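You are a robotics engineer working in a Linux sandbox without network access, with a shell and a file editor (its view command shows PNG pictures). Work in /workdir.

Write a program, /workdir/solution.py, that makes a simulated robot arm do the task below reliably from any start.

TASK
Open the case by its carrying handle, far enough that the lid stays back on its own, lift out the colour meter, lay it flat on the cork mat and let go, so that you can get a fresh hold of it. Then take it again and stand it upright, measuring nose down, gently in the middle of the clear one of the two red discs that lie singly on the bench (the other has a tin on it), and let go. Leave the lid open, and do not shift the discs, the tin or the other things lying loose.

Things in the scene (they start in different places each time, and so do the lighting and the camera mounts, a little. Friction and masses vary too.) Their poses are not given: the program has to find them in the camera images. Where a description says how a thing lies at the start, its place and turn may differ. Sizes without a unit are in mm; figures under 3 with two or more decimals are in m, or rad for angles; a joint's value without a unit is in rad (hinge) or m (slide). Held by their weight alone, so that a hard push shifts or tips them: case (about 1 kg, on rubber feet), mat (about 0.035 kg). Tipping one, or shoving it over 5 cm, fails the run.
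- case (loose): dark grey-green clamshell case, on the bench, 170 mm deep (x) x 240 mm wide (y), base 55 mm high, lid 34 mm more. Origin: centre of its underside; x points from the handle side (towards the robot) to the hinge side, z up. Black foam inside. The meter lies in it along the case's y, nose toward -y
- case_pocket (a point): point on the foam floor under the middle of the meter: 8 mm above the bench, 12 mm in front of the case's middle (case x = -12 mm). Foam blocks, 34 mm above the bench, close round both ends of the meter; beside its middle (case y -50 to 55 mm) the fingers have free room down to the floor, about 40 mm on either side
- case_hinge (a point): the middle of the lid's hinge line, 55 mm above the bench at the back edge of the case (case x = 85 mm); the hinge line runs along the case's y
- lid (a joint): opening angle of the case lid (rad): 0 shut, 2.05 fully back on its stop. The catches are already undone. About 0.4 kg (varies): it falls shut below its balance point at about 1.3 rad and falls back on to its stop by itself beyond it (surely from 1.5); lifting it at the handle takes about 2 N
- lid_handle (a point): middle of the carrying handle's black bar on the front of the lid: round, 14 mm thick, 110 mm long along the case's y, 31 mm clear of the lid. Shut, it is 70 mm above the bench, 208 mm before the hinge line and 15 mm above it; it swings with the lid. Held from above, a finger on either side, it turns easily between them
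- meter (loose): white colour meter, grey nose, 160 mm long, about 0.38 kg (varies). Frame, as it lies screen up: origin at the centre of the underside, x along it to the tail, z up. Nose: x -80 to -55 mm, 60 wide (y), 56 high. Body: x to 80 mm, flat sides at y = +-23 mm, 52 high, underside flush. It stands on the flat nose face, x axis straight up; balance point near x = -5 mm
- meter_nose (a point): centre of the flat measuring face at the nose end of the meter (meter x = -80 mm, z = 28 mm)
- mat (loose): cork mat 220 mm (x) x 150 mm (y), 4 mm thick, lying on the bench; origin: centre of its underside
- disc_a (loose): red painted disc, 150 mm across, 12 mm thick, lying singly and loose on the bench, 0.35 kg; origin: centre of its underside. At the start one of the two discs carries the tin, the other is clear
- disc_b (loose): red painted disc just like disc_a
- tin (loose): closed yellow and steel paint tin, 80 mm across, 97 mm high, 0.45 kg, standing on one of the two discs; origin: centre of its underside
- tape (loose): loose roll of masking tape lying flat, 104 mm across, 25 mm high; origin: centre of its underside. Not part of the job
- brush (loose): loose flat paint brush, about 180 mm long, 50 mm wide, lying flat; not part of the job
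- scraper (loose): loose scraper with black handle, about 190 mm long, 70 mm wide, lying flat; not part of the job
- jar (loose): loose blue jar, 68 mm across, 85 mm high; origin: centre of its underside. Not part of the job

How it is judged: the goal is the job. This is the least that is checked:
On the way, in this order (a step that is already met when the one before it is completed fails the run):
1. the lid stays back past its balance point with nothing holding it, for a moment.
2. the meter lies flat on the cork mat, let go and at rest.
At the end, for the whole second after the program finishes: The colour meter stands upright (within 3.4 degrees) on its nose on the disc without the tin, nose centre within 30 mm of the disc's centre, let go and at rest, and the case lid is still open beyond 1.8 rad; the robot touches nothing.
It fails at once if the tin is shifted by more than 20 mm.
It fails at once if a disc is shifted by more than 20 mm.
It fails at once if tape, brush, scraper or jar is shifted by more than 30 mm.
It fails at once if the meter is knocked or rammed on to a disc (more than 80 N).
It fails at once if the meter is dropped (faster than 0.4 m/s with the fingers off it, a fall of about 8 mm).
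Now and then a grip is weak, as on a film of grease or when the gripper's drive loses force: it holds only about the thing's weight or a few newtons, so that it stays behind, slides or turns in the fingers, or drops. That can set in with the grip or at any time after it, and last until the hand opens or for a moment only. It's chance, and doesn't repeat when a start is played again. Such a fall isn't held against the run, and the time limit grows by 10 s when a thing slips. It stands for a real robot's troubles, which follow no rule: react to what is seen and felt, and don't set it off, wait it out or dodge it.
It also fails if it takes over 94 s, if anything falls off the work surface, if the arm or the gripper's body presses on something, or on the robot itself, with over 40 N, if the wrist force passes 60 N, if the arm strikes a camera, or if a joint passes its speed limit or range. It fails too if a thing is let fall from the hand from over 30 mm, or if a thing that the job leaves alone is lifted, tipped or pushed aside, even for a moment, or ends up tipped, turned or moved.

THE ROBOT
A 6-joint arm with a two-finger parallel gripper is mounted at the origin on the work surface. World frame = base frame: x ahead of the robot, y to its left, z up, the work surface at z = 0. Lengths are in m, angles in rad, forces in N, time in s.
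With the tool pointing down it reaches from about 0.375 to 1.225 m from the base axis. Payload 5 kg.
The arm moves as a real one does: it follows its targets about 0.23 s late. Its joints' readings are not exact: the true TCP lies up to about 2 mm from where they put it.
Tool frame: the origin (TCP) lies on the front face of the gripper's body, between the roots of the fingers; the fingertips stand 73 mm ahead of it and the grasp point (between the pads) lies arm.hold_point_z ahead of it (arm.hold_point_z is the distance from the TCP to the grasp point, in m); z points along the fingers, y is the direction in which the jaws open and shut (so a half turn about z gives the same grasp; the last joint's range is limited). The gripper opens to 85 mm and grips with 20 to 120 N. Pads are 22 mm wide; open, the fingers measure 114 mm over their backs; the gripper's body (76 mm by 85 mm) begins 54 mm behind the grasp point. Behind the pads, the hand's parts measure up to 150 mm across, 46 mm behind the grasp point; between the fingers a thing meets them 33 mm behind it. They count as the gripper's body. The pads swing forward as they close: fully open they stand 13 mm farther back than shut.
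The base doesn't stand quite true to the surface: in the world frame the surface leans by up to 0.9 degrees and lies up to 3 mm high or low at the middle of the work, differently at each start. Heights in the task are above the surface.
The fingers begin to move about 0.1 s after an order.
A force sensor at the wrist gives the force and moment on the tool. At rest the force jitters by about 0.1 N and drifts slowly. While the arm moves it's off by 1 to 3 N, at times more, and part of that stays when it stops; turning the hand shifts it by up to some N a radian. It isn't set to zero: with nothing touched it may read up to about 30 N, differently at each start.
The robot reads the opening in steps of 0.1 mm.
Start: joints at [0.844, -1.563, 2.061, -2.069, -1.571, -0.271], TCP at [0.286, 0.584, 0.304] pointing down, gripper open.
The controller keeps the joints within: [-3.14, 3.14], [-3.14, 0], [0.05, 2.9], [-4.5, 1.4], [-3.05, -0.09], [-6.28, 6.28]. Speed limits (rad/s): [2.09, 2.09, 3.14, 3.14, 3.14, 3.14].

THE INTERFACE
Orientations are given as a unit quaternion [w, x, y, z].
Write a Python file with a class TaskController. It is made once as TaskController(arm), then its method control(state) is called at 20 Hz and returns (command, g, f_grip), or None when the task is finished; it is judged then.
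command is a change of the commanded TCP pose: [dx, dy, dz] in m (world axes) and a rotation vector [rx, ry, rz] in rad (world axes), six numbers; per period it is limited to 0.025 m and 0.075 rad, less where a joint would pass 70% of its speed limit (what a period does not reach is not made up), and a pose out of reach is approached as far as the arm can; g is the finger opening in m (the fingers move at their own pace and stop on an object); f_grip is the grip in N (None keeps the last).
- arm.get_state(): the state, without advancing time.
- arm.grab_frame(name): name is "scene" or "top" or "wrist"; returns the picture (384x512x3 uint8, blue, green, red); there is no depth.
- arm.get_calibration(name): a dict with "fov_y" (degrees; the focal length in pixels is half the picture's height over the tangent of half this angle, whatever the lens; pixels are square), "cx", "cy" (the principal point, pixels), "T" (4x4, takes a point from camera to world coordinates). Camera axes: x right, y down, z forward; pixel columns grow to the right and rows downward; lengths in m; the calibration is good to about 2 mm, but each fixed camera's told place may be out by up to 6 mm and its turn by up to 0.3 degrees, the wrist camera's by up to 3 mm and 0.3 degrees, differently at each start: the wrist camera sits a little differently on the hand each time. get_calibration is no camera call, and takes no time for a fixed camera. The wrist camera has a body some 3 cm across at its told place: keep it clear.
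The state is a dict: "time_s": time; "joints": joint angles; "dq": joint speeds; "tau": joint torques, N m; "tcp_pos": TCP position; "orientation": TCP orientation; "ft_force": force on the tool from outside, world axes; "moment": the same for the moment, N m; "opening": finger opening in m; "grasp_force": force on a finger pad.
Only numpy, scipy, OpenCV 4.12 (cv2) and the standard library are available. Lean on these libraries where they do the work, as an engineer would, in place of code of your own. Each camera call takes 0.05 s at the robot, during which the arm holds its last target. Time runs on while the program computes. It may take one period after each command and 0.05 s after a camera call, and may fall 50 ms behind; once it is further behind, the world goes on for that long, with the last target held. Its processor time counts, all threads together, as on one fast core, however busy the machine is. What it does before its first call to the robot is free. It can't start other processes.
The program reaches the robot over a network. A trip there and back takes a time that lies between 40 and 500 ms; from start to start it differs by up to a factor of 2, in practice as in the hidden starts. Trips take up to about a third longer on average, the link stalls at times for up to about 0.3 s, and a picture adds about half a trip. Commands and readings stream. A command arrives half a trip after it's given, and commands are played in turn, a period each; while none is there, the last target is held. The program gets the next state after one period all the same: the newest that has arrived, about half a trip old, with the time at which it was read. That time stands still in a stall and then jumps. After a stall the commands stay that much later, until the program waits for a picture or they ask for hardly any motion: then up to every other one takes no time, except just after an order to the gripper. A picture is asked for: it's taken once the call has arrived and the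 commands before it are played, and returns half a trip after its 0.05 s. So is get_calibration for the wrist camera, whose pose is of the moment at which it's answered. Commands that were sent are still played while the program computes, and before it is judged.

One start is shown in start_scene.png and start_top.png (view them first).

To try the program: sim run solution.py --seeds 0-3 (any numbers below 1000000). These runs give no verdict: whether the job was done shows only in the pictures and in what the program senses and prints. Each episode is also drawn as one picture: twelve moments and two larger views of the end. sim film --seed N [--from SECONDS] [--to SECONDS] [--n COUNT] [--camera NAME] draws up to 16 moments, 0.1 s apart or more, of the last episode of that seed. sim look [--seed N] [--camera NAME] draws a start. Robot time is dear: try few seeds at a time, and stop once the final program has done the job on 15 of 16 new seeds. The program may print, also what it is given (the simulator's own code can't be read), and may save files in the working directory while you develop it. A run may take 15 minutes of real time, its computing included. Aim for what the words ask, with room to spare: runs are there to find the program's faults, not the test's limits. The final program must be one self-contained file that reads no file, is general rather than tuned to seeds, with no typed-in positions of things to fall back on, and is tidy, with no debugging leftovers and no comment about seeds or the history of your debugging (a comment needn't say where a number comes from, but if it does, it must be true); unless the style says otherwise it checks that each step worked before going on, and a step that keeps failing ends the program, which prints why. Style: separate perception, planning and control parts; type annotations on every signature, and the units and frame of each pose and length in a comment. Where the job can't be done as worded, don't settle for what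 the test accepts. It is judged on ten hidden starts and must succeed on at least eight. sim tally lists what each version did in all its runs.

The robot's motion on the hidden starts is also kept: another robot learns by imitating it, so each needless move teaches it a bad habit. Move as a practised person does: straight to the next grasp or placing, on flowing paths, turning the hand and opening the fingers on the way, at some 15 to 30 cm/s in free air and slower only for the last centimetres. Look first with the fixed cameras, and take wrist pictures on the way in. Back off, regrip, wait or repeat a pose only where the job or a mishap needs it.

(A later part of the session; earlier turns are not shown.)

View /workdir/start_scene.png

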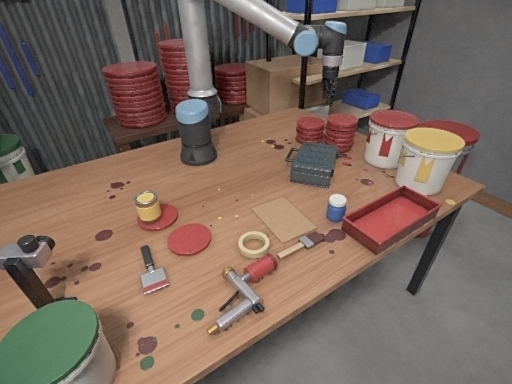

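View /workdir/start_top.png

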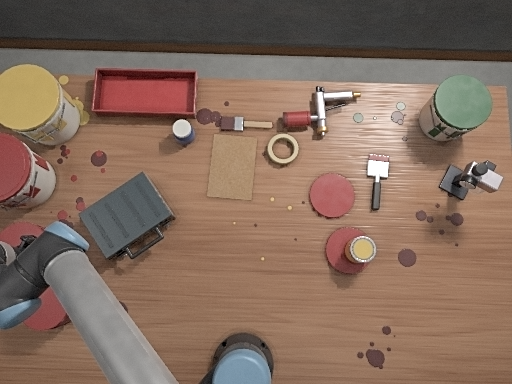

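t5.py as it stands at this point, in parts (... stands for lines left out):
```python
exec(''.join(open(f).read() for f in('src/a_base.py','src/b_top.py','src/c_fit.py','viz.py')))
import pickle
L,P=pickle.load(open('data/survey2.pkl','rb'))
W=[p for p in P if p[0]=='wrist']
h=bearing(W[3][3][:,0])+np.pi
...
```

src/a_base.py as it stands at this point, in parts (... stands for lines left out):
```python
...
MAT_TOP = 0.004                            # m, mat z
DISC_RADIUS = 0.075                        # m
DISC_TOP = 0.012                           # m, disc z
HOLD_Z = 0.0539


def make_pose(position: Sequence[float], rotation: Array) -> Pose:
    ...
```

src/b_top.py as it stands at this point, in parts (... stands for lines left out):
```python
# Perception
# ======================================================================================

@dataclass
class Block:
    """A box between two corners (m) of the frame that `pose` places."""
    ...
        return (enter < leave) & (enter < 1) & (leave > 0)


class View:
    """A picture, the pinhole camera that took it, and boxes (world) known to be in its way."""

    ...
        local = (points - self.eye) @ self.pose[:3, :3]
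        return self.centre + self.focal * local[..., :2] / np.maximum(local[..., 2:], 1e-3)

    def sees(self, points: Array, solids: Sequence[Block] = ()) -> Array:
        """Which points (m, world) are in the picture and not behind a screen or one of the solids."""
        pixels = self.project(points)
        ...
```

```bash
cd /workdir; python3 - <<'E'
s=open('src/a_base.py').read()
s=s.replace('''HOLD_Z = 0.0539
''','''METER_MIDDLE = np.array([0.0, 0.0, 0.026])    # m, meter frame
METER_NOSE = np.array([-0.080, 0.0, 0.028])   # m, meter frame
HOLD_Z = 0.0539                            # m, tool z of the grasp point
FULLY_OPEN = 0.085                         # m between the pads
UP = np.array([0.0, 0.0, 1.0])
''')
s+='''

def unit(vectors: Array) -> Array:
    """Vectors scaled to length one."""
    return vectors / (np.linalg.norm(vectors, axis=-1, keepdims=True) + 1e-12)


def spun(pose: Pose, pivot: Array, rotation: Array) -> Pose:
    """The pose after a 3x3 rotation about the pivot (m), both in the parent frame."""
    return make_pose(pivot - rotation @ pivot, rotation) @ pose


def lid_pose(case: Pose, angle: float) -> Pose:
    """Frame (world) that is the case's while the lid is shut and swings with it to `angle` (rad)."""
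    return case @ spun(np.eye(4), HINGE, turn("y", angle))


@dataclass
class Block:
    """A box between two corners (m) of the frame that `pose` places, edges rounded by `rounding` (m)."""

    low: Sequence[float]
    high: Sequence[float]
    rounding: float = 0.0
    pose: Pose = field(default_factory=lambda: np.eye(4))

    def at(self, pose: Pose) -> Block:
        """The same box carried by a thing at `pose`."""
        return Block(self.low, self.high, self.rounding, pose @ self.pose)

    def corners(self) -> Array:
        """The eight corners (m, parent frame)."""
        return transform(self.pose, list(product(*zip(self.low, self.high))))

    def distance(self, points: Array) -> Array:
        """Distance (m) of points (m, parent frame) from the box."""
        own = transform(np.linalg.inv(self.pose), points)
        return np.linalg.norm(own - np.clip(own, self.low, self.high), axis=-1)

    def hides(self, eye: Array, points: Array) -> Array:
        """Which of the points cannot be seen from the eye (all m, parent frame)."""
        inverse, skin = np.linalg.inv(self.pose), 1e-4 + 0.45 * self.rounding
        start = transform(inverse, eye)
        ray = transform(inverse, points) - start + 1e-12
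        a, b = (np.add(self.low, skin) - start) / ray, (np.subtract(self.high, skin) - start) / ray
        enter, leave = np.minimum(a, b).max(-1), np.maximum(a, b).min(-1)
        return (enter < leave) & (enter < 1) & (leave > 0)


METER_BLOCKS = (Block([-0.080, -0.030, 0.0], [-0.055, 0.030, 0.056], 0.003),   # meter frame
                Block([-0.065, -0.023, 0.0], [0.080, 0.023, 0.052], 0.004))
BASE_BLOCK = Block([*-CASE_HALF, 0.0], [*CASE_HALF, CASE_RIM])                 # case frame
LID_BLOCK = Block([*-CASE_HALF, CASE_RIM], [*CASE_HALF, CASE_TOP])             # lid frame
BAR_BLOCK = Block(HANDLE - [HANDLE_RADIUS, 0.055, HANDLE_RADIUS],              # lid frame
                  HANDLE + [HANDLE_RADIUS, 0.055, HANDLE_RADIUS], 0.99 * HANDLE_RADIUS)
MAT_BLOCK = Block([*-MAT_HALF, 0.0], [*MAT_HALF, MAT_TOP])                     # mat frame
'''
open('src/a_base.py','w').write(s)
s=open('src/b_top.py').read()
a=s.index('@dataclass');b=s.index('class View')
s=s[:a]+s[b:]
s='\n'.join(l for l in s.split('\n') if 'DBG' not in l)
s=s.replace('''    def sees(self''','''    def slide_to_height(self, point: Array, height: float) -> Array:
        """The point at world z = `height` on the line of sight through `point` (all m, world)."""
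        return self.eye + (point - self.eye) * (height - self.eye[2]) / (point[2] - self.eye[2])

    def sees(self''')
s+='''

def spot_jar(view: View) -> Optional[Array]:
    """Rough place (m, world x and y) of the blue jar, if it shows."""
    bench = BenchMap(view, 0.02)
    blue, green, red = cv2.split(bench.colour)
    deep_blue = ((blue > 1.4 * red) & (blue > 1.3 * green)).astype(np.float32)
    _, peak, _, (column, row) = cv2.minMaxLoc(cv2.GaussianBlur(deep_blue, (0, 0), 5))
    return bench.points[row, column, :2] if peak > 0.08 else None
'''
open('src/b_top.py','w').write(s)
E
cat > src/c_fit.py <<'E'


# An outline maps a thing's pose to rows of nine numbers: a visible point on one of its edges
# (m, world), the edge's unit tangent, and a vector that points out of the thing.
Outline = Callable[[Pose], Array]


def line_rows(start: Array, end: Array, outward: Array, spacing: float) -> Array:
    """Outline rows `spacing` apart along a straight edge (all m)."""
    count = int(np.linalg.norm(end - start) / spacing)
    points = start + (np.arange(count)[:, None] + 1) / (count + 1) * (end - start)
    return np.hstack([points, np.tile(np.concatenate([unit(end - start), outward]), (count, 1))])


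def ring_rows(centre: Sequence[float], radius: float, count: int) -> Array:
    """Outline rows round a circle (m) that is square to the z axis."""
    angles = np.linspace(0, 2 * np.pi, count, endpoint=False)
    radial = np.c_[np.cos(angles), np.sin(angles), np.zeros(count)]
    return np.c_[centre + radius * radial, np.cross(UP, radial), radial]


def swollen(rows: Array, eye: Array, radius: float) -> Array:
    """Rows moved from the core of a rounded edge of `radius` (m) to its silhouette from the eye."""
    normals = unit(np.cross(rows[:, 3:6], rows[:, :3] - eye))
    normals *= np.sign((normals * rows[:, 6:]).sum(1, keepdims=True))
    return np.hstack([rows[:, :3] + radius * normals, rows[:, 3:6], normals])


def silhouette(view: View, blocks: Sequence[Block], pose: Pose, spacing: float) -> Array:
    """Visible outline rows, `spacing` (m) apart, of a thing made of boxes."""
    placed, parts = [block.at(pose) for block in blocks], []
    for block in placed:
        core = np.array([np.add(block.low, block.rounding), np.subtract(block.high, block.rounding)])
        eye = transform(np.linalg.inv(block.pose), view.eye)
        facing, edges = np.array([eye < core[0], eye > core[1]]), [np.zeros((0, 9))]
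        for along, i, j in product(range(3), (0, 1), (0, 1)):
            u, v = (along + 1) % 3, (along + 2) % 3
            if facing[i, u] != facing[j, v]:
                ends, outward = core.copy(), np.zeros(3)
                ends[:, [u, v]] = core[i, u], core[j, v]
                outward[[u, v]] = 2 * i - 1, 2 * j - 1
                edges.append(line_rows(*transform(block.pose, ends), block.pose[:3, :3] @ outward, spacing))
        parts.append(swollen(np.vstack(edges), view.eye, block.rounding))
    rows = np.vstack(parts)
    return rows[view.sees(rows[:, :3], placed)]


def image_normals(view: View, rows: Array) -> Array:
    """Unit outward normals, in the picture, of outline rows."""
    pixels = view.project(rows[:, :3])
    normals = unit(view.project(rows[:, :3] + 1e-4 * rows[:, 3:6]) - pixels)[:, ::-1] * [1, -1]
    outward = view.project(rows[:, :3] + 1e-4 * rows[:, 6:]) - pixels
    return normals * np.sign((outward * normals).sum(1, keepdims=True))


def nearest_steps(image: Array, pixels: Array, normals: Array, reach: int) -> tuple[Array, Array]:
    """Offset (pixels along each normal) and strength of the clearest step within `reach` pixels.

    In a one-channel image only falling steps count; in a colour image any step does.
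    """
    offsets = np.arange(-reach - 1, reach + 1.01, 0.25)
    across, along = pixels[:, None] + offsets[:, None] * normals[:, None], normals[:, None, ::-1] * [1, -1]
    profiles = np.mean([sample(image, across + shift * along) for shift in (-2, -1, 0, 1, 2)], axis=0)
    steps, offsets = profiles[:, :-8] - profiles[:, 8:], offsets[4:-4]
    if steps.ndim == 3:
        steps = np.linalg.norm(steps, axis=2)
    best = np.argmax(steps * (1 - 0.3 * (offsets / max(reach, 4)) ** 2), axis=1)
    strength = steps[np.arange(len(best)), best]
    weights = np.maximum(steps - 0.7 * strength[:, None], 1e-9) * (np.abs(offsets - offsets[best, None]) <= 1.5)
    return weights @ offsets / weights.sum(1), strength


def fit_outline(view: View, outline: Outline, guess: Pose, slack: Sequence[float],
                likeness: Optional[Array] = None, reach: int = 4) -> tuple[Pose, float]:
    """Pose that lays the outline on the picture, and its support: the share of it that met an edge.

    slack: how far the guess may be off, along (m) and about (rad) its own axes.
    likeness: an image that is near 1 on the thing and near 0 round it. It pulls the outline in from
    up to `reach` pixels away, after which the sharp edges of the picture itself take over.
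    """
    colour = cv2.GaussianBlur(view.image.astype(np.float32) / 128, (0, 0), 0.6)
    coarse = colour if likeness is None else cv2.GaussianBlur(likeness.astype(np.float32), (0, 0), 0.8)

    def posed(amounts: Array) -> Pose:
        change = amounts * slack
        return guess @ make_pose(change[:3], cv2.Rodrigues(change[3:])[0])

    best, support = np.zeros(6), 0.0
    for image, span in ((coarse, reach), (coarse, reach // 3 + 2), (colour, 2), (colour, 2)):
        rows = outline(posed(best))
        if len(rows) < 20:
            return guess, 0.0
        pixels, normals = view.project(rows[:, :3]), image_normals(view, rows)
        offsets, strength = nearest_steps(image, pixels, normals, span)
        found, own = strength > 0.06, transform(np.linalg.inv(posed(best)), rows[:, :3])

        def misses(amounts: Array) -> Array:
            moved = view.project(transform(posed(amounts), own)) - pixels
            return ((moved * normals).sum(1) - offsets)[found]

        def cost(amounts: Array) -> Array:
            miss, scale = misses(amounts), span / 4
            return np.concatenate([np.sign(miss) * scale * np.sqrt(np.log1p((miss / scale) ** 2)), amounts])

        best = least_squares(cost, best, ftol=1e-4, max_nfev=15).x
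        support = float((np.abs(misses(best)) < 1.0).sum() / len(rows))
    return posed(best), support


def smooth_channels(view: View, blur: float = 0.7) -> Sequence[Array]:
    """Blue, green and red of the picture, blurred by `blur` pixels."""
    return cv2.split(cv2.GaussianBlur(view.image.astype(np.float32), (0, 0), blur))


def greyness(view: View) -> Array:
    """1 where the picture is colourless or cool, 0 on wood, cork and red paint."""
    blue, _, red = smooth_channels(view)
    return np.clip((0.17 - (red - blue) / (red + blue + 20)) / 0.12, 0, 1)


def hand_screens(opening: float) -> list[Block]:
    """Generous boxes (tool frame) round what the wrist camera sees of the hand at an opening (m)."""
    tip, half = fingertip_z(opening), opening / 2
    return [Block([-0.013, half - 0.001, 0], [0.013, half + 0.017, tip + 0.002]),
            Block([-0.013, -half - 0.017, 0], [0.013, -half + 0.001, tip + 0.002]),
            Block([-0.021, half - 0.004, -0.02], [0.021, 0.075, tip - 0.036]),
            Block([-0.021, -0.075, -0.02], [0.021, -half + 0.004, tip - 0.036]),
            Block([-0.021, -0.075, -0.06], [0.021, 0.075, 0.0])]


def fit_fingers(view: View, tool: Pose, opening: float) -> tuple[Pose, float]:
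    """TCP pose (world) at which the wrist view shows the inner edges of the pads, and its support."""
    tip, edges = fingertip_z(opening), []
    for y in (-opening / 2, opening / 2):
        inward = np.array([0, -y, 0])
        edges += [line_rows(np.array([0.007, y, tip]), np.array([-0.008, y, tip]), inward, 0.001),
                  line_rows(np.array([-0.011, y, tip - 0.006]), np.array([-0.011, y, tip - 0.02]), inward, 0.001)]
    own = np.vstack(edges)
    darkness = 1 - view.image.max(axis=2) / 200
    return fit_outline(view, lambda pose: carried(own, pose), tool, [0.003, 0.003, 0.003, 0, 0, 0], darkness, 10)


def carried(rows: Array, pose: Pose) -> Array:
    """Outline rows taken from a thing's own frame to the world."""
    return np.hstack([transform(pose, rows[:, :3]), rows[:, 3:6] @ pose[:3, :3].T, rows[:, 6:] @ pose[:3, :3].T])


def fit_case(view: View, guess: Pose) -> tuple[Pose, float]:
    """Pose of the shut case from its lid and handle bar, and its support."""
    return fit_outline(view, lambda pose: silhouette(view, (LID_BLOCK, BAR_BLOCK), pose, 0.004), guess,
                       [0.02, 0.02, 0.006, 0.008, 0.008, 0.1], greyness(view), 28)


def lid_is_back(view: View, case: Pose) -> bool:
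    """Whether the outer half of the lid shows where it would be on its stop."""
    patch = list(product(np.linspace(-0.075, 0.0, 8), np.linspace(-0.1, 0.1, 12), [CASE_RIM]))
    points = transform(lid_pose(case, LID_STOP), patch)
    points = points[view.sees(points)]
    return len(points) > 0 and sample(greyness(view), view.project(points)[None]).mean() > 0.6


def fit_mat(view: View, guess: Pose) -> tuple[Pose, float]:
    """Pose of the mat from its edges, and its support."""
    blue, green, red = smooth_channels(view, 1.5)
    yellowness = (green - blue) / (np.abs(red - blue) + 1)
    grid = np.array(list(product(np.linspace(-1.5, 1.5, 31), np.linspace(-1.7, 1.7, 35), [0])))
    points, extent = transform(guess, grid * [*MAT_HALF, 0]), np.abs(grid).max(1)
    values, seen = sample(yellowness, view.project(points)[None])[0], view.sees(points)
    cork, wood = values[seen & (extent < 0.85)], values[seen & (extent > 1.15)]
    if min(len(cork), len(wood)) < 10:
        return guess, 0.0
    likeness = np.clip((yellowness - np.median(wood)) / max(np.median(cork) - np.median(wood), 0.02), 0, 1)
    return fit_outline(view, lambda pose: silhouette(view, [MAT_BLOCK], pose, 0.003), guess,
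                       [0.015, 0.015, 0.006, 0.004, 0.004, 0.08], likeness, 28)


def fit_disc(view: View, guess: Pose) -> tuple[Pose, float]:
    """Pose of a disc from its rim, and its support."""
    rounding = 0.002  # m
    core = ring_rows([0, 0, rounding], DISC_RADIUS - rounding, 150)

    def outline(pose: Pose) -> Array:
        rows = carried(core, pose)
        upper = ((view.eye - rows[:, :3]) * rows[:, 6:]).sum(1) < 0
        rows[:, 2] += upper * (DISC_TOP - 2 * rounding)
        rows[:, 8] = np.where(upper, 1, -1)
        rows = swollen(rows, view.eye, rounding)
        return rows[view.sees(rows[:, :3])]

    blue, green, red = smooth_channels(view)
    redness = np.clip(((red - green) / (np.abs(red - blue) + 4) - 0.6) / 0.35, 0, 1)
    return fit_outline(view, outline, guess, [0.015, 0.015, 0.008, 0, 0, 0], redness, 28)


def meter_markings() -> Array:
    """Outline rows (meter frame) of the screen's bezel, the two keys and the round button."""
    rows = [ring_rows([BUTTON_X, 0, 0.0535], 0.0085, 16) * [1, 1, 1, 1, 1, 1, -1, -1, -1]]
    for x0, x1, y0, y1 in FACE_RECTANGLES:
        corners = np.array([[x0, y0, 0.0525], [x1, y0, 0.0525], [x1, y1, 0.0525], [x0, y1, 0.0525]])
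        rows += [line_rows(a, b, np.cross(UP, b - a), 0.003) for a, b in zip(corners, np.roll(corners, -1, 0))]
    return np.vstack(rows)


BUTTON_X = -0.002
FACE_RECTANGLES = ((0.021, 0.069, -0.016, 0.016), (-0.0275, -0.0185, 0.005, 0.0125), (-0.0275, -0.0185, -0.0125, -0.005))
METER_MARKINGS = meter_markings()


class MeterFinder:
    """Finds the meter in one wrist view. Each method returns its pose (world) and the fit's support."""

    def __init__(self, view: View) -> None:
        self.view = view
        down, right = np.gradient(np.log(smooth_channels(view)[1] + 20))
        energy = right ** 2 + down ** 2 + 0.03 ** 2
        layers = np.dstack([(right ** 2 - down ** 2) / energy, 2 * right * down / energy, greyness(view)])
        self.layers = cv2.GaussianBlur(layers, (0, 0), 1.8)

    def outline(self, pose: Pose) -> Array:
        """Visible rows of the meter's silhouette and markings."""
        rows = silhouette(self.view, METER_BLOCKS, pose, 0.004)
        marks = carried(METER_MARKINGS, pose)
        if unit(self.view.eye - marks[0, :3]) @ pose[:3, 2] < 0.25:
            return rows
        return np.vstack([rows, marks[self.view.sees(marks[:, :3])]])

    def best_shift(self, pose: Pose, shifts: Array) -> tuple[float, Pose]:
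        """Score and pose for the one of the shifts (m, world) that best lays the outline on edges."""
        rows = self.outline(pose)
        if len(rows) < 20:
            return 0.0, pose
        pixels, normals = self.view.project(rows[:, :3] + shifts[:, None]), image_normals(self.view, rows)
        on, inside, outside = (sample(self.layers, pixels + k * normals) for k in (0, -3, 3))
        x, y = normals.T
        evidence = on[..., 0] * (x * x - y * y) + on[..., 1] * 2 * x * y + 0.4 * (inside - outside)[..., 2]
        scores = evidence.sum(1) / (len(rows) + 30)
        return float(scores.max()), make_pose(pose[:3, 3] + shifts[scores.argmax()], pose[:3, :3])

    def among(self, guesses: Sequence[Pose], shifts: Array, slack: Sequence[float], keep: int) -> tuple[Pose, float]:
        """Fit the `keep` most promising guesses, each at its best shift, and return the best fit."""
        ranked = sorted((self.best_shift(guess, shifts) for guess in guesses), key=lambda trial: -trial[0])
        fits = [fit_outline(self.view, self.outline, pose, slack) for _, pose in ranked[:keep]]
        return max(fits, key=lambda fit: fit[1] * self.best_shift(fit[0], np.zeros((1, 3)))[0])

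    def resting_near(self, guess: Pose) -> tuple[Pose, float]:
        """The meter at rest much as in the guess, shifted or turned a little on the bench."""
        middle = transform(guess, METER_MIDDLE)
        guesses = [spun(guess, middle, turn("z", yaw)) for yaw in np.radians([-6, -3, 0, 3, 6])]
        slack = [0.004, 0.004, 0.004, *(0.008 + 0.04 * np.abs(guess[2, :3]))]
        return self.among(guesses, shift_grid(np.eye(3)[:2], 0.015, 0.003), slack, 2)

    def in_hand(self, tool: Pose, guess: Pose) -> tuple[Pose, float]:
        """The meter between the pads, where it can only have slid or turned in their plane."""
        pivot, jaw_axis, plane = transform(tool, [0, 0, HOLD_Z]), tool[:3, 1], tool[:3, [0, 2]].T
        slack = [0.003, 0.003, 0.003, *(0.01 + 0.03 * np.abs(jaw_axis @ guess[:3, :3]))]
        unmoved = self.among([guess], shift_grid(plane, 0.006, 0.002), slack, 1)
        if unmoved[1] > 0.7:
            return unmoved
        guesses = [spun(guess, pivot, cv2.Rodrigues(angle * jaw_axis)[0]) for angle in np.radians(range(-96, 49, 4))]
        slipped = self.among(guesses, shift_grid(plane, 0.03, 0.003), slack, 4)
        return slipped if slipped[1] > unmoved[1] + 0.05 else unmoved

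    def anywhere(self) -> tuple[Pose, float]:
        """The meter after a fall: on any long face at any height up to the case's rim, or on its nose."""
        height = 0.05  # m, world z of the map
        bench = BenchMap(self.view, height)
        pale = (bench.saturation < 0.2) | (np.abs(bench.hue) > 120)
        white = (pale * self.view.sees(bench.points) * np.clip(bench.value / 200, 0, 1) ** 2).astype(np.float32)
        inner, outer = cells(np.array([0.06, 0.022])), cells(np.array([0.075, 0.045]))
        fits = []
        for _ in range(3):
            place, yaw, _ = bench.best_rectangle(white, lambda w: cv2.blur(w, inner) - cv2.blur(w, outer))
            cv2.circle(white, np.round((place - bench.CORNER) / bench.CELL).astype(int).tolist(), 9, 0.0, -1)
            fits.append(self.among(self.fallen_poses(np.r_[place, height], yaw),
                                   shift_grid(np.eye(3)[:2], 0.018, 0.0045), [0.01, 0.01, 0.01, 0.1, 0.1, 0.1], 5))
            if fits[-1][1] > 0.7:
                break
        return max(fits, key=lambda fit: fit[1])

    def fallen_poses(self, patch: Array, yaw: float) -> list[Pose]:
        """Poses in which the white body would show at `patch` (m, world), drawn out along `yaw` (rad)."""
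        quarters = np.arange(4) * np.pi / 2
        lying = [(turn("zyx", yaw + flip, slope, roll), height) for flip, roll, (slope, height) in product(
            (0, np.pi), quarters, ((0, 0.03), (0, 0.045), (0, 0.075), (0.3, 0.055), (-0.3, 0.055)))]
        standing = [(turn("zy", spin, -np.pi / 2), 0.105) for spin in np.radians(range(0, 360, 20))]
        return [make_pose(self.view.slide_to_height(patch, height) - rotation @ [0.02, 0, 0.026], rotation)
                for rotation, height in lying + standing]


def shift_grid(axes: Array, reach: float, step: float) -> Array:
    """Shifts (m) on a square grid spanned by two unit axes, up to `reach` either way."""
    ticks = np.arange(-reach, reach + step / 2, step)
    return np.array(list(product(ticks, ticks))) @ axes
E
python3 - <<'E'
s=open('/workdir/src/d_path.py').read()
s='''

# ======================================================================================
# Planning
# ======================================================================================
'''+s[1:].replace('''PATH_SCALE = np.array([1, 1, 1, TURN_LEVER, TURN_LEVER])
''','''PATH_SCALE = np.array([1, 1, 1, TURN_LEVER, TURN_LEVER])
CORNER_CUT = 0.04    # m before and after a corner of a path that are rounded off
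CLEARANCE = 0.02     # m wanted between hand or meter and anything else
HOVER = 0.03         # m between the meter and its resting place at the last look
LID_RELEASE = 1.98   # rad, just short of the stop so that the lid does not slam
TAIL_LEAN = np.pi / 4  # rad: the hand leans as far one way to take the meter as the other way to stand it
WRIST_BEHIND = 0.217   # m from the TCP back to the wrist's centre
METER_CORNERS = np.vstack([block.corners() for block in METER_BLOCKS])        # m, meter frame
HAND_CORNERS = np.vstack([block.corners() for block in (                      # m, tool frame
    Block([-0.011, -0.045, 0.03], [0.011, 0.045, 0.073]),                     # fingers
    Block([-0.018, -0.07, -0.01], [0.018, 0.07, 0.01]),                       # their links
    Block([-0.038, -0.03, -0.08], [0.038, 0.03, 0.0]),                        # body
    Block([0.055, -0.04, -0.088], [0.09, -0.005, -0.053]))])                  # wrist camera

Obstacle = Callable[[Array], Array]  # points (m, world) to their distance (m) from a thing
''')+'''

def upright_cylinder(place: Array, radius: float, height: float) -> Obstacle:
    """A round thing standing on the bench at `place` (world x and y); all in m."""
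    return lambda points: np.hypot(np.maximum(np.linalg.norm(points[:, :2] - place, axis=1) - radius, 0),
                                   np.maximum(points[:, 2] - height, 0))


def crowding(hands: Sequence[Hand], probes: Array, obstacles: Sequence[Obstacle]) -> float:
    """How far (m, summed over the Hands) probe points (m, tool frame) cut into the wanted clearance."""
    points = np.vstack([transform(tool_pose(hand), probes) for hand in hands])
    gaps = np.min([obstacle(points) for obstacle in obstacles], axis=0).reshape(len(hands), -1).min(1)
    return float(np.maximum(CLEARANCE - gaps, 0).sum())


def cramp(hand: Hand) -> float:
    """How far (m) the wrist is inside the radius below which the arm has to fold up tightly."""
    return max(0.0, 0.43 - float(np.linalg.norm(transform(tool_pose(hand), [0, 0, -WRIST_BEHIND])[:2])))


def raised(hand: Hand, height: float) -> Hand:
    """The Hand moved up by `height` (m)."""
    return hand + [0, 0, height, 0, 0]


def backed(hand: Hand, distance: float) -> Hand:
    """The Hand drawn back along its fingers by `distance` (m)."""
    return hand - np.r_[distance * tool_pose(hand)[:3, 2], 0, 0]


def nearest_heading(heading: float, current: float) -> float:
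    """The heading (rad), in whole turns as near the current one as the last joint's range allows."""
    return min((h for h in wrap(heading) + 2 * np.pi * np.arange(-1, 2) if abs(h) < 5.0),
               key=lambda h: abs(h - current))


def over_case(case: Pose, point: Sequence[float]) -> Hand:
    """Hand pointing down at a point (m, case frame), jaws across handle and meter, camera on the nose side."""
    return np.r_[transform(case, point), bearing(case[:, 0]) - np.pi / 2, 0.0]


def lid_swing(case: Pose, start: Hand) -> Array:
    """Polyline of Hands that takes the handle, held at `start`, round the hinge."""
    arc = np.array([transform(lid_pose(case, angle), HANDLE) for angle in np.linspace(0, LID_RELEASE, 80)])
    return start + np.pad(arc - arc[0], ((0, 0), (0, 2)))


def meter_grasp(meter: Pose, by_tail: bool, current: Hand) -> Hand:
    """Hand that holds the meter square on over its balance point, or leaning over its tail."""
    axis = meter[:3, 0]
    options = []
    for jaws in (meter[:3, 1], -meter[:3, 1], meter[:3, 2], -meter[:3, 2]):
        ahead = unit(np.cross(UP, jaws))
        slope = np.arctan2(axis[2], -axis @ ahead)
        point = transform(meter, METER_MIDDLE + [0.061 if by_tail else -0.005, 0, 0])
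        point += 0.006 * (np.sin(slope) * ahead + np.cos(slope) * UP)
        hand = np.r_[point, nearest_heading(bearing(ahead), current[3]), TAIL_LEAN * by_tail - slope]
        unusable = abs(jaws[2]) > 0.71 or abs(slope) > 1.7
        options.append((100 * unusable + 30 * cramp(hand) + abs(hand[3] - current[3]), hand))
    return min(options, key=lambda option: option[0])[1]


def placing_hand(held: Pose, spot: Array, heading: float, upright: bool) -> Hand:
    """Hand that rests the meter (`held`: its pose in the tool frame) on a spot (m, world)."""
    axis = tool_pose(np.zeros(5))[:3, :3] @ held[:3, 0]
    pitch = wrap(np.arctan2(axis[2], -axis[0]) - (np.pi / 2 if upright else 0.0))
    hand = np.array([0, 0, 0, heading, np.clip(pitch, -1.1, 0.95)])
    meter = tool_pose(hand) @ held
    hand[:2] = (spot - transform(meter, METER_NOSE if upright else METER_MIDDLE))[:2]
    hand[2] = spot[2] - transform(meter, METER_CORNERS)[:, 2].min()
    return hand


def mat_heading(mat: Pose, current: Hand, obstacles: Sequence[Obstacle]) -> float:
    """Heading (rad) that lays the meter along the mat, nose to the robot, with room for the second grasp."""
    def cost(skew: float) -> float:
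        grasp = meter_grasp(mat @ make_pose([0, 0, MAT_TOP], turn("z", skew)), True, current)
        return abs(skew) + 30 * crowding([grasp, backed(grasp, 0.05)], HAND_CORNERS, obstacles)

    return nearest_heading(bearing(-mat[:, 0]) + min(np.linspace(-0.3, 0.3, 7), key=cost), current[3])


def disc_heading(held: Pose, spot: Array, current: Hand, obstacles: Sequence[Obstacle]) -> float:
    """Heading (rad) for standing the meter on a spot (m, world): the least turn that leaves the arm room."""
    def cost(heading: float) -> float:
        hand = placing_hand(held, spot, heading, True)
        return abs(heading - current[3]) + 30 * cramp(hand) + 100 * crowding([hand], HAND_CORNERS, obstacles)

    return min((h for h in current[3] + np.linspace(-2.5, 2.5, 51) if abs(h) < 5.0), key=cost)


def carry_route(start: Hand, goal: Hand, held: Pose, first_level: float, obstacles: Sequence[Obstacle]) -> list[Hand]:
    """Corners of a short, low and clear route that first lifts the meter to `first_level` (m, world z)."""
    along_body = [METER_CORNERS * [scale, 1, 1] for scale in (1.0, 0.33)]
    probes = np.vstack([HAND_CORNERS, transform(held, np.vstack(along_body))])

    def at_level(hand: Hand, level: float) -> Hand:
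        return raised(hand, level - transform(tool_pose(hand), probes)[:, 2].min())

    lifted = at_level(start, first_level)
    aside = np.r_[unit(np.cross(UP, goal[:3] - start[:3])), 0, 0]
    routes = [[lifted, at_level(lifted + share * (goal - lifted) + offset * aside, level), goal]
              for share, offset, level in product((0.5, 0.75), (0, -0.05, 0.05, -0.12, 0.12), (0.07, 0.1, 0.15, 0.2))]
    routes.sort(key=lambda route: np.linalg.norm(np.diff(route, axis=0)[:, :3], axis=1).sum())
    best = (np.inf, routes[0])
    for route in routes:
        hands = np.vstack([np.linspace(route[0], route[1], 8), np.linspace(route[1], route[2], 8)])
        best = min(best, (crowding(hands[1:-1], probes, obstacles), route), key=lambda trial: trial[0])
        if best[0] == 0:
            break
    return best[1]
'''
open('/workdir/src/d_plan.py','w').write(s)
E
cat > src/e_robot.py <<'E'


# ======================================================================================
# Control
# ======================================================================================

class Robot:
    """Streams planned motions to the arm and reads its senses. Motions yield one command a period."""

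    def __init__(self, arm: Any, state: dict) -> None:
        self.arm = arm
        self.state = state
        self.commanded = self.tool()  # TCP pose last asked for, world
        self.target = np.r_[transform(self.commanded, [0, 0, HOLD_Z]), bearing(self.commanded[:, 0]), 0.0]
        self.opening = FULLY_OPEN     # m, ordered
        self.grip = 20.0              # N, ordered
        self.lens = arm.get_calibration("wrist")
        self.mount = np.linalg.inv(self.commanded) @ self.lens["T"]  # wrist camera in the tool frame

    def tool(self) -> Pose:
        """Measured TCP pose, world."""
        rotation = Rotation.from_quat(self.state["orientation"], scalar_first=True)
        return make_pose(self.state["tcp_pos"], rotation.as_matrix())

    def force(self) -> Array:
        """Wrist force reading (N, world); only changes of it mean anything."""
        return np.array(self.state["ft_force"])

    def top_view(self) -> View:
        """A fresh picture from the top camera."""
        calibration = self.arm.get_calibration("top")
        return View(self.arm.grab_frame("top"), calibration, calibration["T"])

    def wrist_view(self) -> Steps:
        """Let the arm arrive and return a fresh picture from the wrist camera."""
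        yield from self.arrive(0.002)
        image = self.arm.grab_frame("wrist")
        self.state = self.arm.get_state()
        screens = [block.at(self.tool()) for block in hand_screens(self.state["opening"])]
        return View(image, self.lens, self.tool() @ self.mount, screens)

    def step(self, hand: Hand) -> Command:
        """The command that moves the target to `hand`."""
        pose = tool_pose(hand)
        spin = Rotation.from_matrix(pose[:3, :3] @ self.commanded[:3, :3].T).as_rotvec()
        change = np.r_[pose[:3, 3] - self.commanded[:3, 3], spin]
        self.target, self.commanded = np.array(hand), pose
        return change, self.opening, self.grip

    def move(self, *corners: Hand, abort: Callable[[], bool] = lambda: False, end_speed: float = 0.0) -> Steps:
        """Flow through the corners; returns False if `abort` cut the motion short."""
        for hand in timed(rounded([self.target, *corners], CORNER_CUT), CRUISE, end_speed):
            if abort():
                return False
            yield self.step(hand)
        return True

    def arrive(self, within: float) -> Steps:
        """Hold the target until the arm is `within` (m) of it, making up for any motion that it dropped."""
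        for period in range(40):
            error = self.tool() - self.commanded
            if np.linalg.norm(error[:3, 3]) + 0.1 * np.linalg.norm(error[:3, :3]) < within:
                return
            if period == 20 and np.abs(self.state["dq"]).max() < 0.005:
                self.commanded = self.tool()
            yield self.step(self.target)

    def close(self, grip: float, least: float, most: float) -> Steps:
        """Close with `grip` (N); returns whether something `least` to `most` (m) thick is firmly held."""
        yield from self.arrive(0.004)
        self.opening, self.grip = 0.0, grip
        firm = 0
        for _ in range(30):
            yield self.step(self.target)
            firm += self.state["grasp_force"] > 0.6 * grip
            if firm >= 2 or self.state["opening"] < least:
                break
        return firm >= 2 and least < self.state["opening"] < most

    def release(self, opening: float) -> Steps:
        """Open to `opening` (m), waiting only until the pads are well clear."""
        clear = min(self.state["opening"] + 0.012, opening - 0.003)
        self.opening = opening
        for _ in range(40):
            yield self.step(self.target)
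            if self.state["opening"] >= clear:
                return
        raise TaskFailure("the fingers do not open")

    def swing(self, path: Array, hinge: Array, axis: Array, unloaded: Array) -> Steps:
        """Take a held bar round a hinge (point in m and unit axis, world), giving way to loads across the path.

        unloaded: the force reading (N) with nothing held. Returns False if the bar is lost.
        """
        speed, lag = 0.18, 0.115                        # m/s; s, time constant of the arm
        softness, deadband = 5e-5, 1.5                  # m/N; N
        gives = [np.zeros(2)] * 5                       # m, outward and along the hinge, one per period
        hands = timed(path, speed)
        rates = np.linalg.norm(np.gradient(hands[:, :3], axis=0), axis=1) / PERIOD
        for hand, rate in zip(hands, rates):
            if self.state["opening"] < HANDLE_RADIUS:
                return False
            actual = unit(transform(self.tool(), [0, 0, HOLD_Z]) - hinge)
            load = np.array([actual, axis]) @ (self.force() - unloaded)
            # A load shows some periods after its cause, so it corrects the give of that time.
            wanted = gives[-4] + softness * (load - np.clip(load, -deadband, deadband))
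            gives.append(np.clip(0.5 * (gives[-1] + wanted), -0.012, 0.012))
            corner_cut = (rate * lag) ** 2 / (2 * np.linalg.norm(hand[:3] - hinge))
            shift = (gives[-1][0] + corner_cut) * unit(hand[:3] - hinge) + gives[-1][1] * axis
            yield self.step(hand + np.r_[shift, 0, 0])
        yield from self.arrive(0.008)
        return True

    def touch_down(self, rest: Hand, doubt: float) -> Steps:
        """Lower the hand until its load lands, at `rest` give or take `doubt` (m); returns whether it did."""
        creep = 0.005  # m/s: the arm is stiff and stops late
        hanging = self.force()[2]
        yield from self.move(raised(rest, doubt + 0.008), raised(rest, doubt), end_speed=creep,
                             abort=lambda: self.force()[2] - hanging > 8.0)
        heard = None
        while self.force()[2] - hanging < 4.5 or self.tool()[2, 3] - tool_pose(rest)[2, 3] > 0.1:
            if self.target[2] < rest[2] - doubt - 0.008:
                return False
            fresh, heard = self.state["time_s"] != heard, self.state["time_s"]
            yield self.step(raised(self.target, -creep * PERIOD * fresh))
        yield self.step(raised(self.target, self.tool()[2, 3] - self.commanded[2, 3]))
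        return True


# ======================================================================================
# The task
# ======================================================================================

GOOD_FIT = 0.5  # least support at which a fitted pose is believed


class Job:
    """The steps of the task, each checked, and what is known of the scene (all poses: world)."""

    def __init__(self, robot: Robot) -> None:
        self.robot = robot
        for _ in range(3):
            view = robot.top_view()
            found = {"case": spot_case(view), "mat": spot_mat(view), "two discs": spot_discs(view)}
            missing = [name for name, pose in found.items() if pose is None]
            if not missing:
                break
        else:
            raise TaskFailure("the top camera does not show the " + " or the ".join(missing))
        self.case, self.mat, (self.disc, self.tin_disc) = found.values()
        self.jar = spot_jar(view)
        self.meter = np.eye(4)  # set once the case is open
        self.laid = False       # whether the meter has been seen lying free on the mat

    def run(self) -> Steps:
        """The whole task. After a mishap it carries on from wherever the meter is found."""
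        yield from self.open_case()
        for _ in range(8):
            if self.laid and self.can_take_by_tail():
                yield from self.stand_on_disc()
            else:
                yield from self.lay_on_mat()
            yield from self.locate_meter((yield from self.robot.wrist_view()))
            self.laid = self.laid or self.lies_on_mat()
            if self.laid and self.stands_on_disc():
                if not lid_is_back(self.robot.top_view(), self.case):
                    raise TaskFailure("the meter stands on the disc, but the lid no longer looks open")
                return
        raise TaskFailure("the meter keeps slipping or landing in the wrong place")

    def obstacles(self) -> list[Obstacle]:
        """The tall things near the work."""
        lid = lid_pose(self.case, LID_STOP)
        things = [BASE_BLOCK.at(self.case).distance, LID_BLOCK.at(lid).distance, BAR_BLOCK.at(lid).distance,
                  upright_cylinder(self.tin_disc[:2, 3], DISC_RADIUS, 0.115)]
        return things if self.jar is None else things + [upright_cylinder(self.jar, 0.04, 0.09)]

    def meter_in(self, frame: Pose, point: Array = METER_MIDDLE) -> Array:
        """A point of the meter (m, meter frame) in another thing's frame."""
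        return transform(np.linalg.inv(frame) @ self.meter, point)

    def lies_on_mat(self) -> bool:
        """Whether the meter lies level with its middle well inside the mat."""
        return abs(self.meter[2, 0]) < 0.1 and bool((np.abs(self.meter_in(self.mat)[:2]) < 0.035).all())

    def stands_on_disc(self) -> bool:
        """Whether the meter stands on its nose in the middle of the clear disc."""
        return self.meter[2, 0] > 0.99 and np.linalg.norm(self.meter_in(self.disc, METER_NOSE)[:2]) < 0.02

    def near_case(self) -> bool:
        """Whether the meter is in the case, on it or right beside it."""
        return bool((np.abs(self.meter_in(self.case)[:2]) < CASE_HALF + 0.04).all())

    def can_take_by_tail(self) -> bool:
        """Whether there is room for the leaning grasp, with the wrist on the side away from the base."""
        grasp = meter_grasp(self.meter, True, self.robot.target)
        wrist_outward = np.cos(grasp[3] - bearing(grasp)) < 0.3 or grasp[4] < 0
        return wrist_outward and not self.near_case() and crowding([grasp], HAND_CORNERS, self.obstacles()) < CLEARANCE

    def open_case(self) -> Steps:
        """Swing the lid back, see that it stays there, and find the meter in its pocket."""
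        robot = self.robot
        for _ in range(4):
            yield from self.locate_case()
            if (yield from self.swing_lid()):
                robot.opening = 0.045
                clear = raised(robot.target, 0.045)
                look = over_case(self.case, POCKET + [0, 0, 0.15])
                yield from robot.move(clear, np.r_[(clear[:2] + look[:2]) / 2, clear[2] - 0.01, look[3:]], look)
                view = yield from robot.wrist_view()
                if lid_is_back(view, self.case):
                    self.meter = self.case @ make_pose(POCKET, turn("z", np.pi / 2))
                    return (yield from self.locate_meter(view))
            else:
                yield from robot.move(raised(robot.target, 0.05))
        raise TaskFailure("the lid does not stay open")

    def locate_case(self) -> Steps:
        """Measure the shut case from above, having trued the wrist camera sideways against the fingers."""
        robot = self.robot
        robot.opening = FULLY_OPEN
        for height in (0.23, 0.28):
            yield from robot.move(over_case(self.case, [-0.1, 0.03, height]))
            view = yield from robot.wrist_view()
            seen, support = fit_fingers(view, robot.tool(), robot.state["opening"])
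            if support > 0.7:
                robot.mount[1, 3] -= np.clip((np.linalg.inv(robot.tool()) @ seen)[1, 3], -0.004, 0.004)
                view = View(view.image, robot.lens, robot.tool() @ robot.mount, view.screens)
            case, support = fit_case(view, self.case)
            if support > GOOD_FIT:
                self.case = case
                return
        raise TaskFailure("the wrist camera does not find the shut case")

    def swing_lid(self) -> Steps:
        """Take the handle, carry it back and let go; returns whether it got past the balance point."""
        robot = self.robot
        grasp = over_case(self.case, HANDLE + [0, 0, 0.002])
        hinge = transform(self.case, HINGE)
        robot.opening = 0.03  # leaves the inner finger as much room to the lid as to the bar
        yield from robot.move(raised(grasp, 0.08), grasp)
        yield from robot.arrive(0.003)
        unloaded = robot.force()
        if (yield from robot.close(20.0, 0.009, 0.018)):
            yield from robot.swing(lid_swing(self.case, grasp), hinge, self.case[:3, 1], unloaded)
        yield from robot.release(0.03)
        return (robot.target[:3] - hinge) @ self.case[:3, 0] > -0.04

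    def locate_meter(self, view: View) -> Steps:
        """Measure the meter where it should be; failing that, look for it from higher up."""
        robot = self.robot
        meter, support = MeterFinder(view).resting_near(self.meter)
        places = [transform(self.meter, METER_MIDDLE), self.mat[:3, 3], self.disc[:3, 3], self.case[:3, 3]]
        while support < 0.6:
            if not places:
                raise TaskFailure("the meter is nowhere to be seen")
            robot.opening = FULLY_OPEN
            look = np.r_[places.pop(0)[:2], 0.29, robot.target[3], 0.1]
            yield from robot.move(raised(robot.target, max(0.0, 0.26 - robot.target[2])), look)
            meter, support = MeterFinder((yield from robot.wrist_view())).anywhere()
        self.meter = meter

    def take_meter(self, by_tail: bool) -> Steps:
        """Grasp the meter; returns its pose in the tool frame, or None with the hand drawn back."""
        robot = self.robot
        grasp = meter_grasp(self.meter, by_tail, robot.target)
        robot.opening = 0.074
        if np.linalg.norm((grasp - robot.target) * PATH_SCALE) > 0.16:
            look = raised(backed(grasp, 0.06), 0.05)
            yield from robot.move(np.r_[look[:2], max(look[2], robot.target[2] - 0.06), look[3:]], look)
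            meter, support = MeterFinder((yield from robot.wrist_view())).resting_near(self.meter)
            if support > GOOD_FIT:
                self.meter = meter
            grasp = meter_grasp(self.meter, by_tail, robot.target)
        unloaded = robot.force()
        free = yield from robot.move(backed(grasp, 0.045), grasp,
                                     abort=lambda: np.linalg.norm(robot.force() - unloaded) > 12.0)
        if free and (yield from robot.close(100.0 if by_tail else 60.0, 0.04, 0.062)):
            held = np.linalg.inv(robot.tool()) @ self.meter
            held[1, 3] -= transform(held, METER_MIDDLE)[1]
            return held
        if free:
            yield from robot.release(0.074)
        yield from robot.move(backed(grasp, 0.1))
        return None

    def lay_on_mat(self) -> Steps:
        """Carry the meter to the mat, let go, and lean the hand over toward the second grasp."""
        robot = self.robot
        held = yield from self.take_meter(by_tail=self.meter[2, 0] > 0.7)
        if held is not None and (yield from self.put(held, mat_heading(self.mat, robot.target, self.obstacles()), False)):
            look = backed(meter_grasp(self.meter, True, robot.target), 0.05)
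            yield from robot.move(raised(robot.target + 0.25 * (look - robot.target), 0.025), look)

    def stand_on_disc(self) -> Steps:
        """Take the meter by its tail, turn it nose down on to the disc, let go and draw back."""
        robot = self.robot
        held = yield from self.take_meter(by_tail=True)
        if held is not None:
            heading = disc_heading(held, self.spot(True), robot.target, self.obstacles())
            if (yield from self.put(held, heading, True)):
                yield from robot.move(backed(robot.target, 0.07))

    def spot(self, upright: bool) -> Array:
        """Middle (m, world) of the top of the disc, or of the mat."""
        return transform(self.disc, DISC_TOP * UP) if upright else transform(self.mat, MAT_TOP * UP)

    def lost_meter(self) -> bool:
        """Whether the fingers have closed further than the meter would let them."""
        return self.robot.state["opening"] < 0.036

    def put(self, held: Pose, heading: float, upright: bool) -> Steps:
        """Carry the held meter to the disc or the mat, set it down and open; returns False after a mishap."""
        robot = self.robot
        hover = raised(placing_hand(held, self.spot(upright), heading, upright), HOVER)
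        lowest = transform(self.meter, METER_CORNERS)[:, 2].min()
        first_level = max(lowest, self.case[2, 3] + CASE_RIM * self.near_case()) + 0.035
        route = carry_route(robot.target, hover, held, first_level, self.obstacles())
        yield from robot.move(*route, abort=self.lost_meter)
        landed = False
        for attempt in range(4):
            if landed or self.lost_meter():
                break
            held, doubt = self.check_hold((yield from robot.wrist_view()), held, upright)
            rest = placing_hand(held, self.spot(upright), heading, upright)
            if abs(rest[4] - robot.target[4]) > 0.1 and attempt < 2:
                hover = raised(rest, HOVER)
                yield from robot.move(raised((robot.target + hover) / 2, 0.015), hover, abort=self.lost_meter)
            else:
                landed = yield from robot.touch_down(rest, doubt)
        if not (landed or self.lost_meter()):
            raise TaskFailure("the meter meets nothing where it should come to rest")
        if landed or np.linalg.norm(robot.tool()[:2, 3] - tool_pose(route[0])[:2, 3]) > 0.03:
            self.meter = robot.tool() @ held
        yield from robot.release(0.074)
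        return landed

    def check_hold(self, view: View, held: Pose, upright: bool) -> tuple[Pose, float]:
        """Measure the meter in the hand and the place below it.

        Returns the meter's pose in the tool frame and the doubt (m) in the height of its landing.
        """
        tool = self.robot.tool()
        meter, meter_support = MeterFinder(view).in_hand(tool, tool @ held)
        if meter_support > GOOD_FIT:
            held = np.linalg.inv(tool) @ meter
        view.screens += [Block(np.subtract(block.low, 0.003), np.add(block.high, 0.003)).at(tool @ held)
                         for block in METER_BLOCKS]
        place, place_support = fit_disc(view, self.disc) if upright else fit_mat(view, self.mat)
        if place_support > GOOD_FIT:
            self.disc, self.mat = (place, self.mat) if upright else (self.disc, place)
        return held, 0.02 if meter_support <= GOOD_FIT else 0.012 if place_support <= GOOD_FIT else 0.005


class TaskController:
    """Runs the job, one command per call."""

    def __init__(self, arm: Any) -> None:
        self.arm = arm
        self.robot: Optional[Robot] = None
        self.steps: Optional[Steps] = None

    def control(self, state: dict) -> Optional[Command]:
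        """The next command, or None when the job is done or has been given up."""
        try:
            if self.robot is None:
                self.robot = Robot(self.arm, state)
                self.steps = Job(self.robot).run()
            self.robot.state = state
            return next(self.steps)
        except StopIteration:
            print("Done: the meter stands on the clear disc and the lid is open.")
        except TaskFailure as failure:
            print(f"Giving up: {failure}.")
        return None
E
cat src/a_base.py src/b_top.py src/c_fit.py src/d_plan.py src/e_robot.py > solution.py
cat > viz.py <<'E'
def draw(view,pts,k=2,col=(0,255,0),im=None):
    if im is None: im=cv2.resize(view.image,None,fx=k,fy=k,interpolation=cv2.INTER_CUBIC)
    for p in view.project(pts[:,:3]): cv2.circle(im,(int((p[0]+.5)*k*16-8),int((p[1]+.5)*k*16-8)),12,col,-1,cv2.LINE_AA,4)
    return im
_fo=fit_outline;LAST={}
def fit_outline(view,outline,guess,*a):
    r=_fo(view,outline,guess,*a);LAST.update(o=outline,r=r);return r
def last():return LAST['o'](LAST['r'][0])
def show(T):return np.r_[T[:3,3]*1e3,Rotation.from_matrix(T[:3,:3]).as_euler('xyz',degrees=True)].round(1)
np.set_printoptions(precision=4,suppress=True,linewidth=200)
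E
cat > t5.py <<'E'
exec(open('solution.py').read()+open('viz.py').read())
import pickle,time
L,P=pickle.load(open('data/survey2.pkl','rb'))
W=[p for p in P if p[0]=='wrist']
V=[View(im,c,c['T'],[b.at(t) for b in hand_screens(st['opening'])]) for _,im,c,t,st in W]
top=View(P[0][1],P[0][2],P[0][2]['T']);print(spot_jar(top))
for i in (0,4):T,s=fit_fingers(V[i],W[i][3],W[i][4]['opening']);print('fing',show(np.linalg.inv(W[i][3])@T),s)
case,s=fit_case(V[0],spot_case(top));print(show(case),s,lid_is_back(V[0],case),lid_is_back(V[1],case),lid_is_back(top,case))
h=bearing(W[3][3][:,0])+np.pi
M=make_pose([.5386,-.0676,.0100],turn('z',h))@make_pose([.005,0,0],np.eye(3))
O=[];R=[]
for i in range(1,7):
    t=time.time();f=MeterFinder(V[i]);tool=W[i][3]
    if i in(1,2):T,s=f.resting_near(case@make_pose(POCKET,turn('z',np.pi/2)))
    elif i in(4,5):T,s=f.resting_near(M)
    else:T,s=f.in_hand(tool,tool@held)
    held=np.linalg.inv(tool)@T
    print(i,show(T),round(s,2),show(held),round(time.time()-t,2));im=draw(V[i],f.outline(T))
    if i>2:
        V[i].screens+=[Block(np.subtract(b.low,.003),np.add(b.high,.003)).at(T) for b in METER_BLOCKS]
        Q,s=fit_mat(V[i],spot_mat(top)) if i<6 else fit_disc(V[i],spot_discs(top)[0]);print('   place',show(Q),s);draw(V[i],last(),im=im,col=(255,0,0))
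    O.append(im[:700,330:900])
    if i in (3,4,5):
        g=np.dstack(np.meshgrid(np.arange(-100,100,.125),np.arange(-26,26,.125)))/1e3;g=np.dstack([g,np.full(g.shape[:2],.0525)])
        T2,s=fit_outline(V[i].__class__(V[i].image,W[i][2],V[i].pose,V[i].screens[:5]),lambda p:silhouette(V[i].__class__(V[i].image,W[i][2],V[i].pose,V[i].screens[:5]),METER_BLOCKS,p,.002),T,[.004]*3+[.01]*3);print('   sil only',show(T2),s)
cv2.imwrite('m.png',np.vstack([np.hstack(O[:3]),np.hstack(O[3:])]))
E
python3 t5.py
```

View /workdir/m.png

```text
None
fing [ 2.2 -1.6 -5.8 -0.   0.   0. ] 0.6964285714285714
fing [ 2.1 -2.2 -7.9 -0.   0.  -0. ] 0.6607142857142857
[512.5 360.3   5.4   0.    0.1  11.6] 0.8272727272727273 False True False
1 [511.  358.2  11.8   0.1   0.  102. ] 0.82 [   1.7   -9.7  208.  -179.9   -0.   179.7] 0.07
2 [502.1 355.7  13.7  -0.1   0.1 101.6] 0.61 [  -2.6    1.    86.7 -179.9   -0.1 -179.9] 0.08
3 [544.5 -67.1  49.2  -0.4   0.6  -4.8] 0.71 [ -6.    0.9  95.1 179.6  -0.6 179.8] 0.03
   place [545.6 -63.7   1.5   0.   -0.   -8.1] 0.9914529914529915
   sil only [544.4 -67.3  49.3  -0.7   0.7  -4.8] 0.8980891719745223
4 [544.6 -68.2   6.1   0.6  -0.6  -5.1] 0.75 [  11.2    0.   182.6 -179.3   45.1 -179.9] 0.08
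   place [543.7 -63.6   1.2   0.1   0.1  -8. ] 0.948905109489051
   sil only [544.  -68.    5.2   0.6  -0.4  -5. ] 0.8787878787878788
5 [542.5 -67.1   2.3  -0.5   0.1  -3.5] 0.66 [ 17.5   1.1 127.9 178.   44.8 177.8] 0.09
   place [544.2 -63.5   1.    0.2   0.   -8. ] 0.9333333333333333
   sil only [542.5 -67.4   2.1  -0.    0.2  -4.5] 0.9239130434782609
6 [ 300.9 -286.1  119.2   -1.9  -84.    67. ] 0.61 [ 25.2  -0.2 131.5 179.6  39.1 179.7] 0.37
   place [ 288.2 -315.1    0.1    0.     0.     0. ] 0.890625
```

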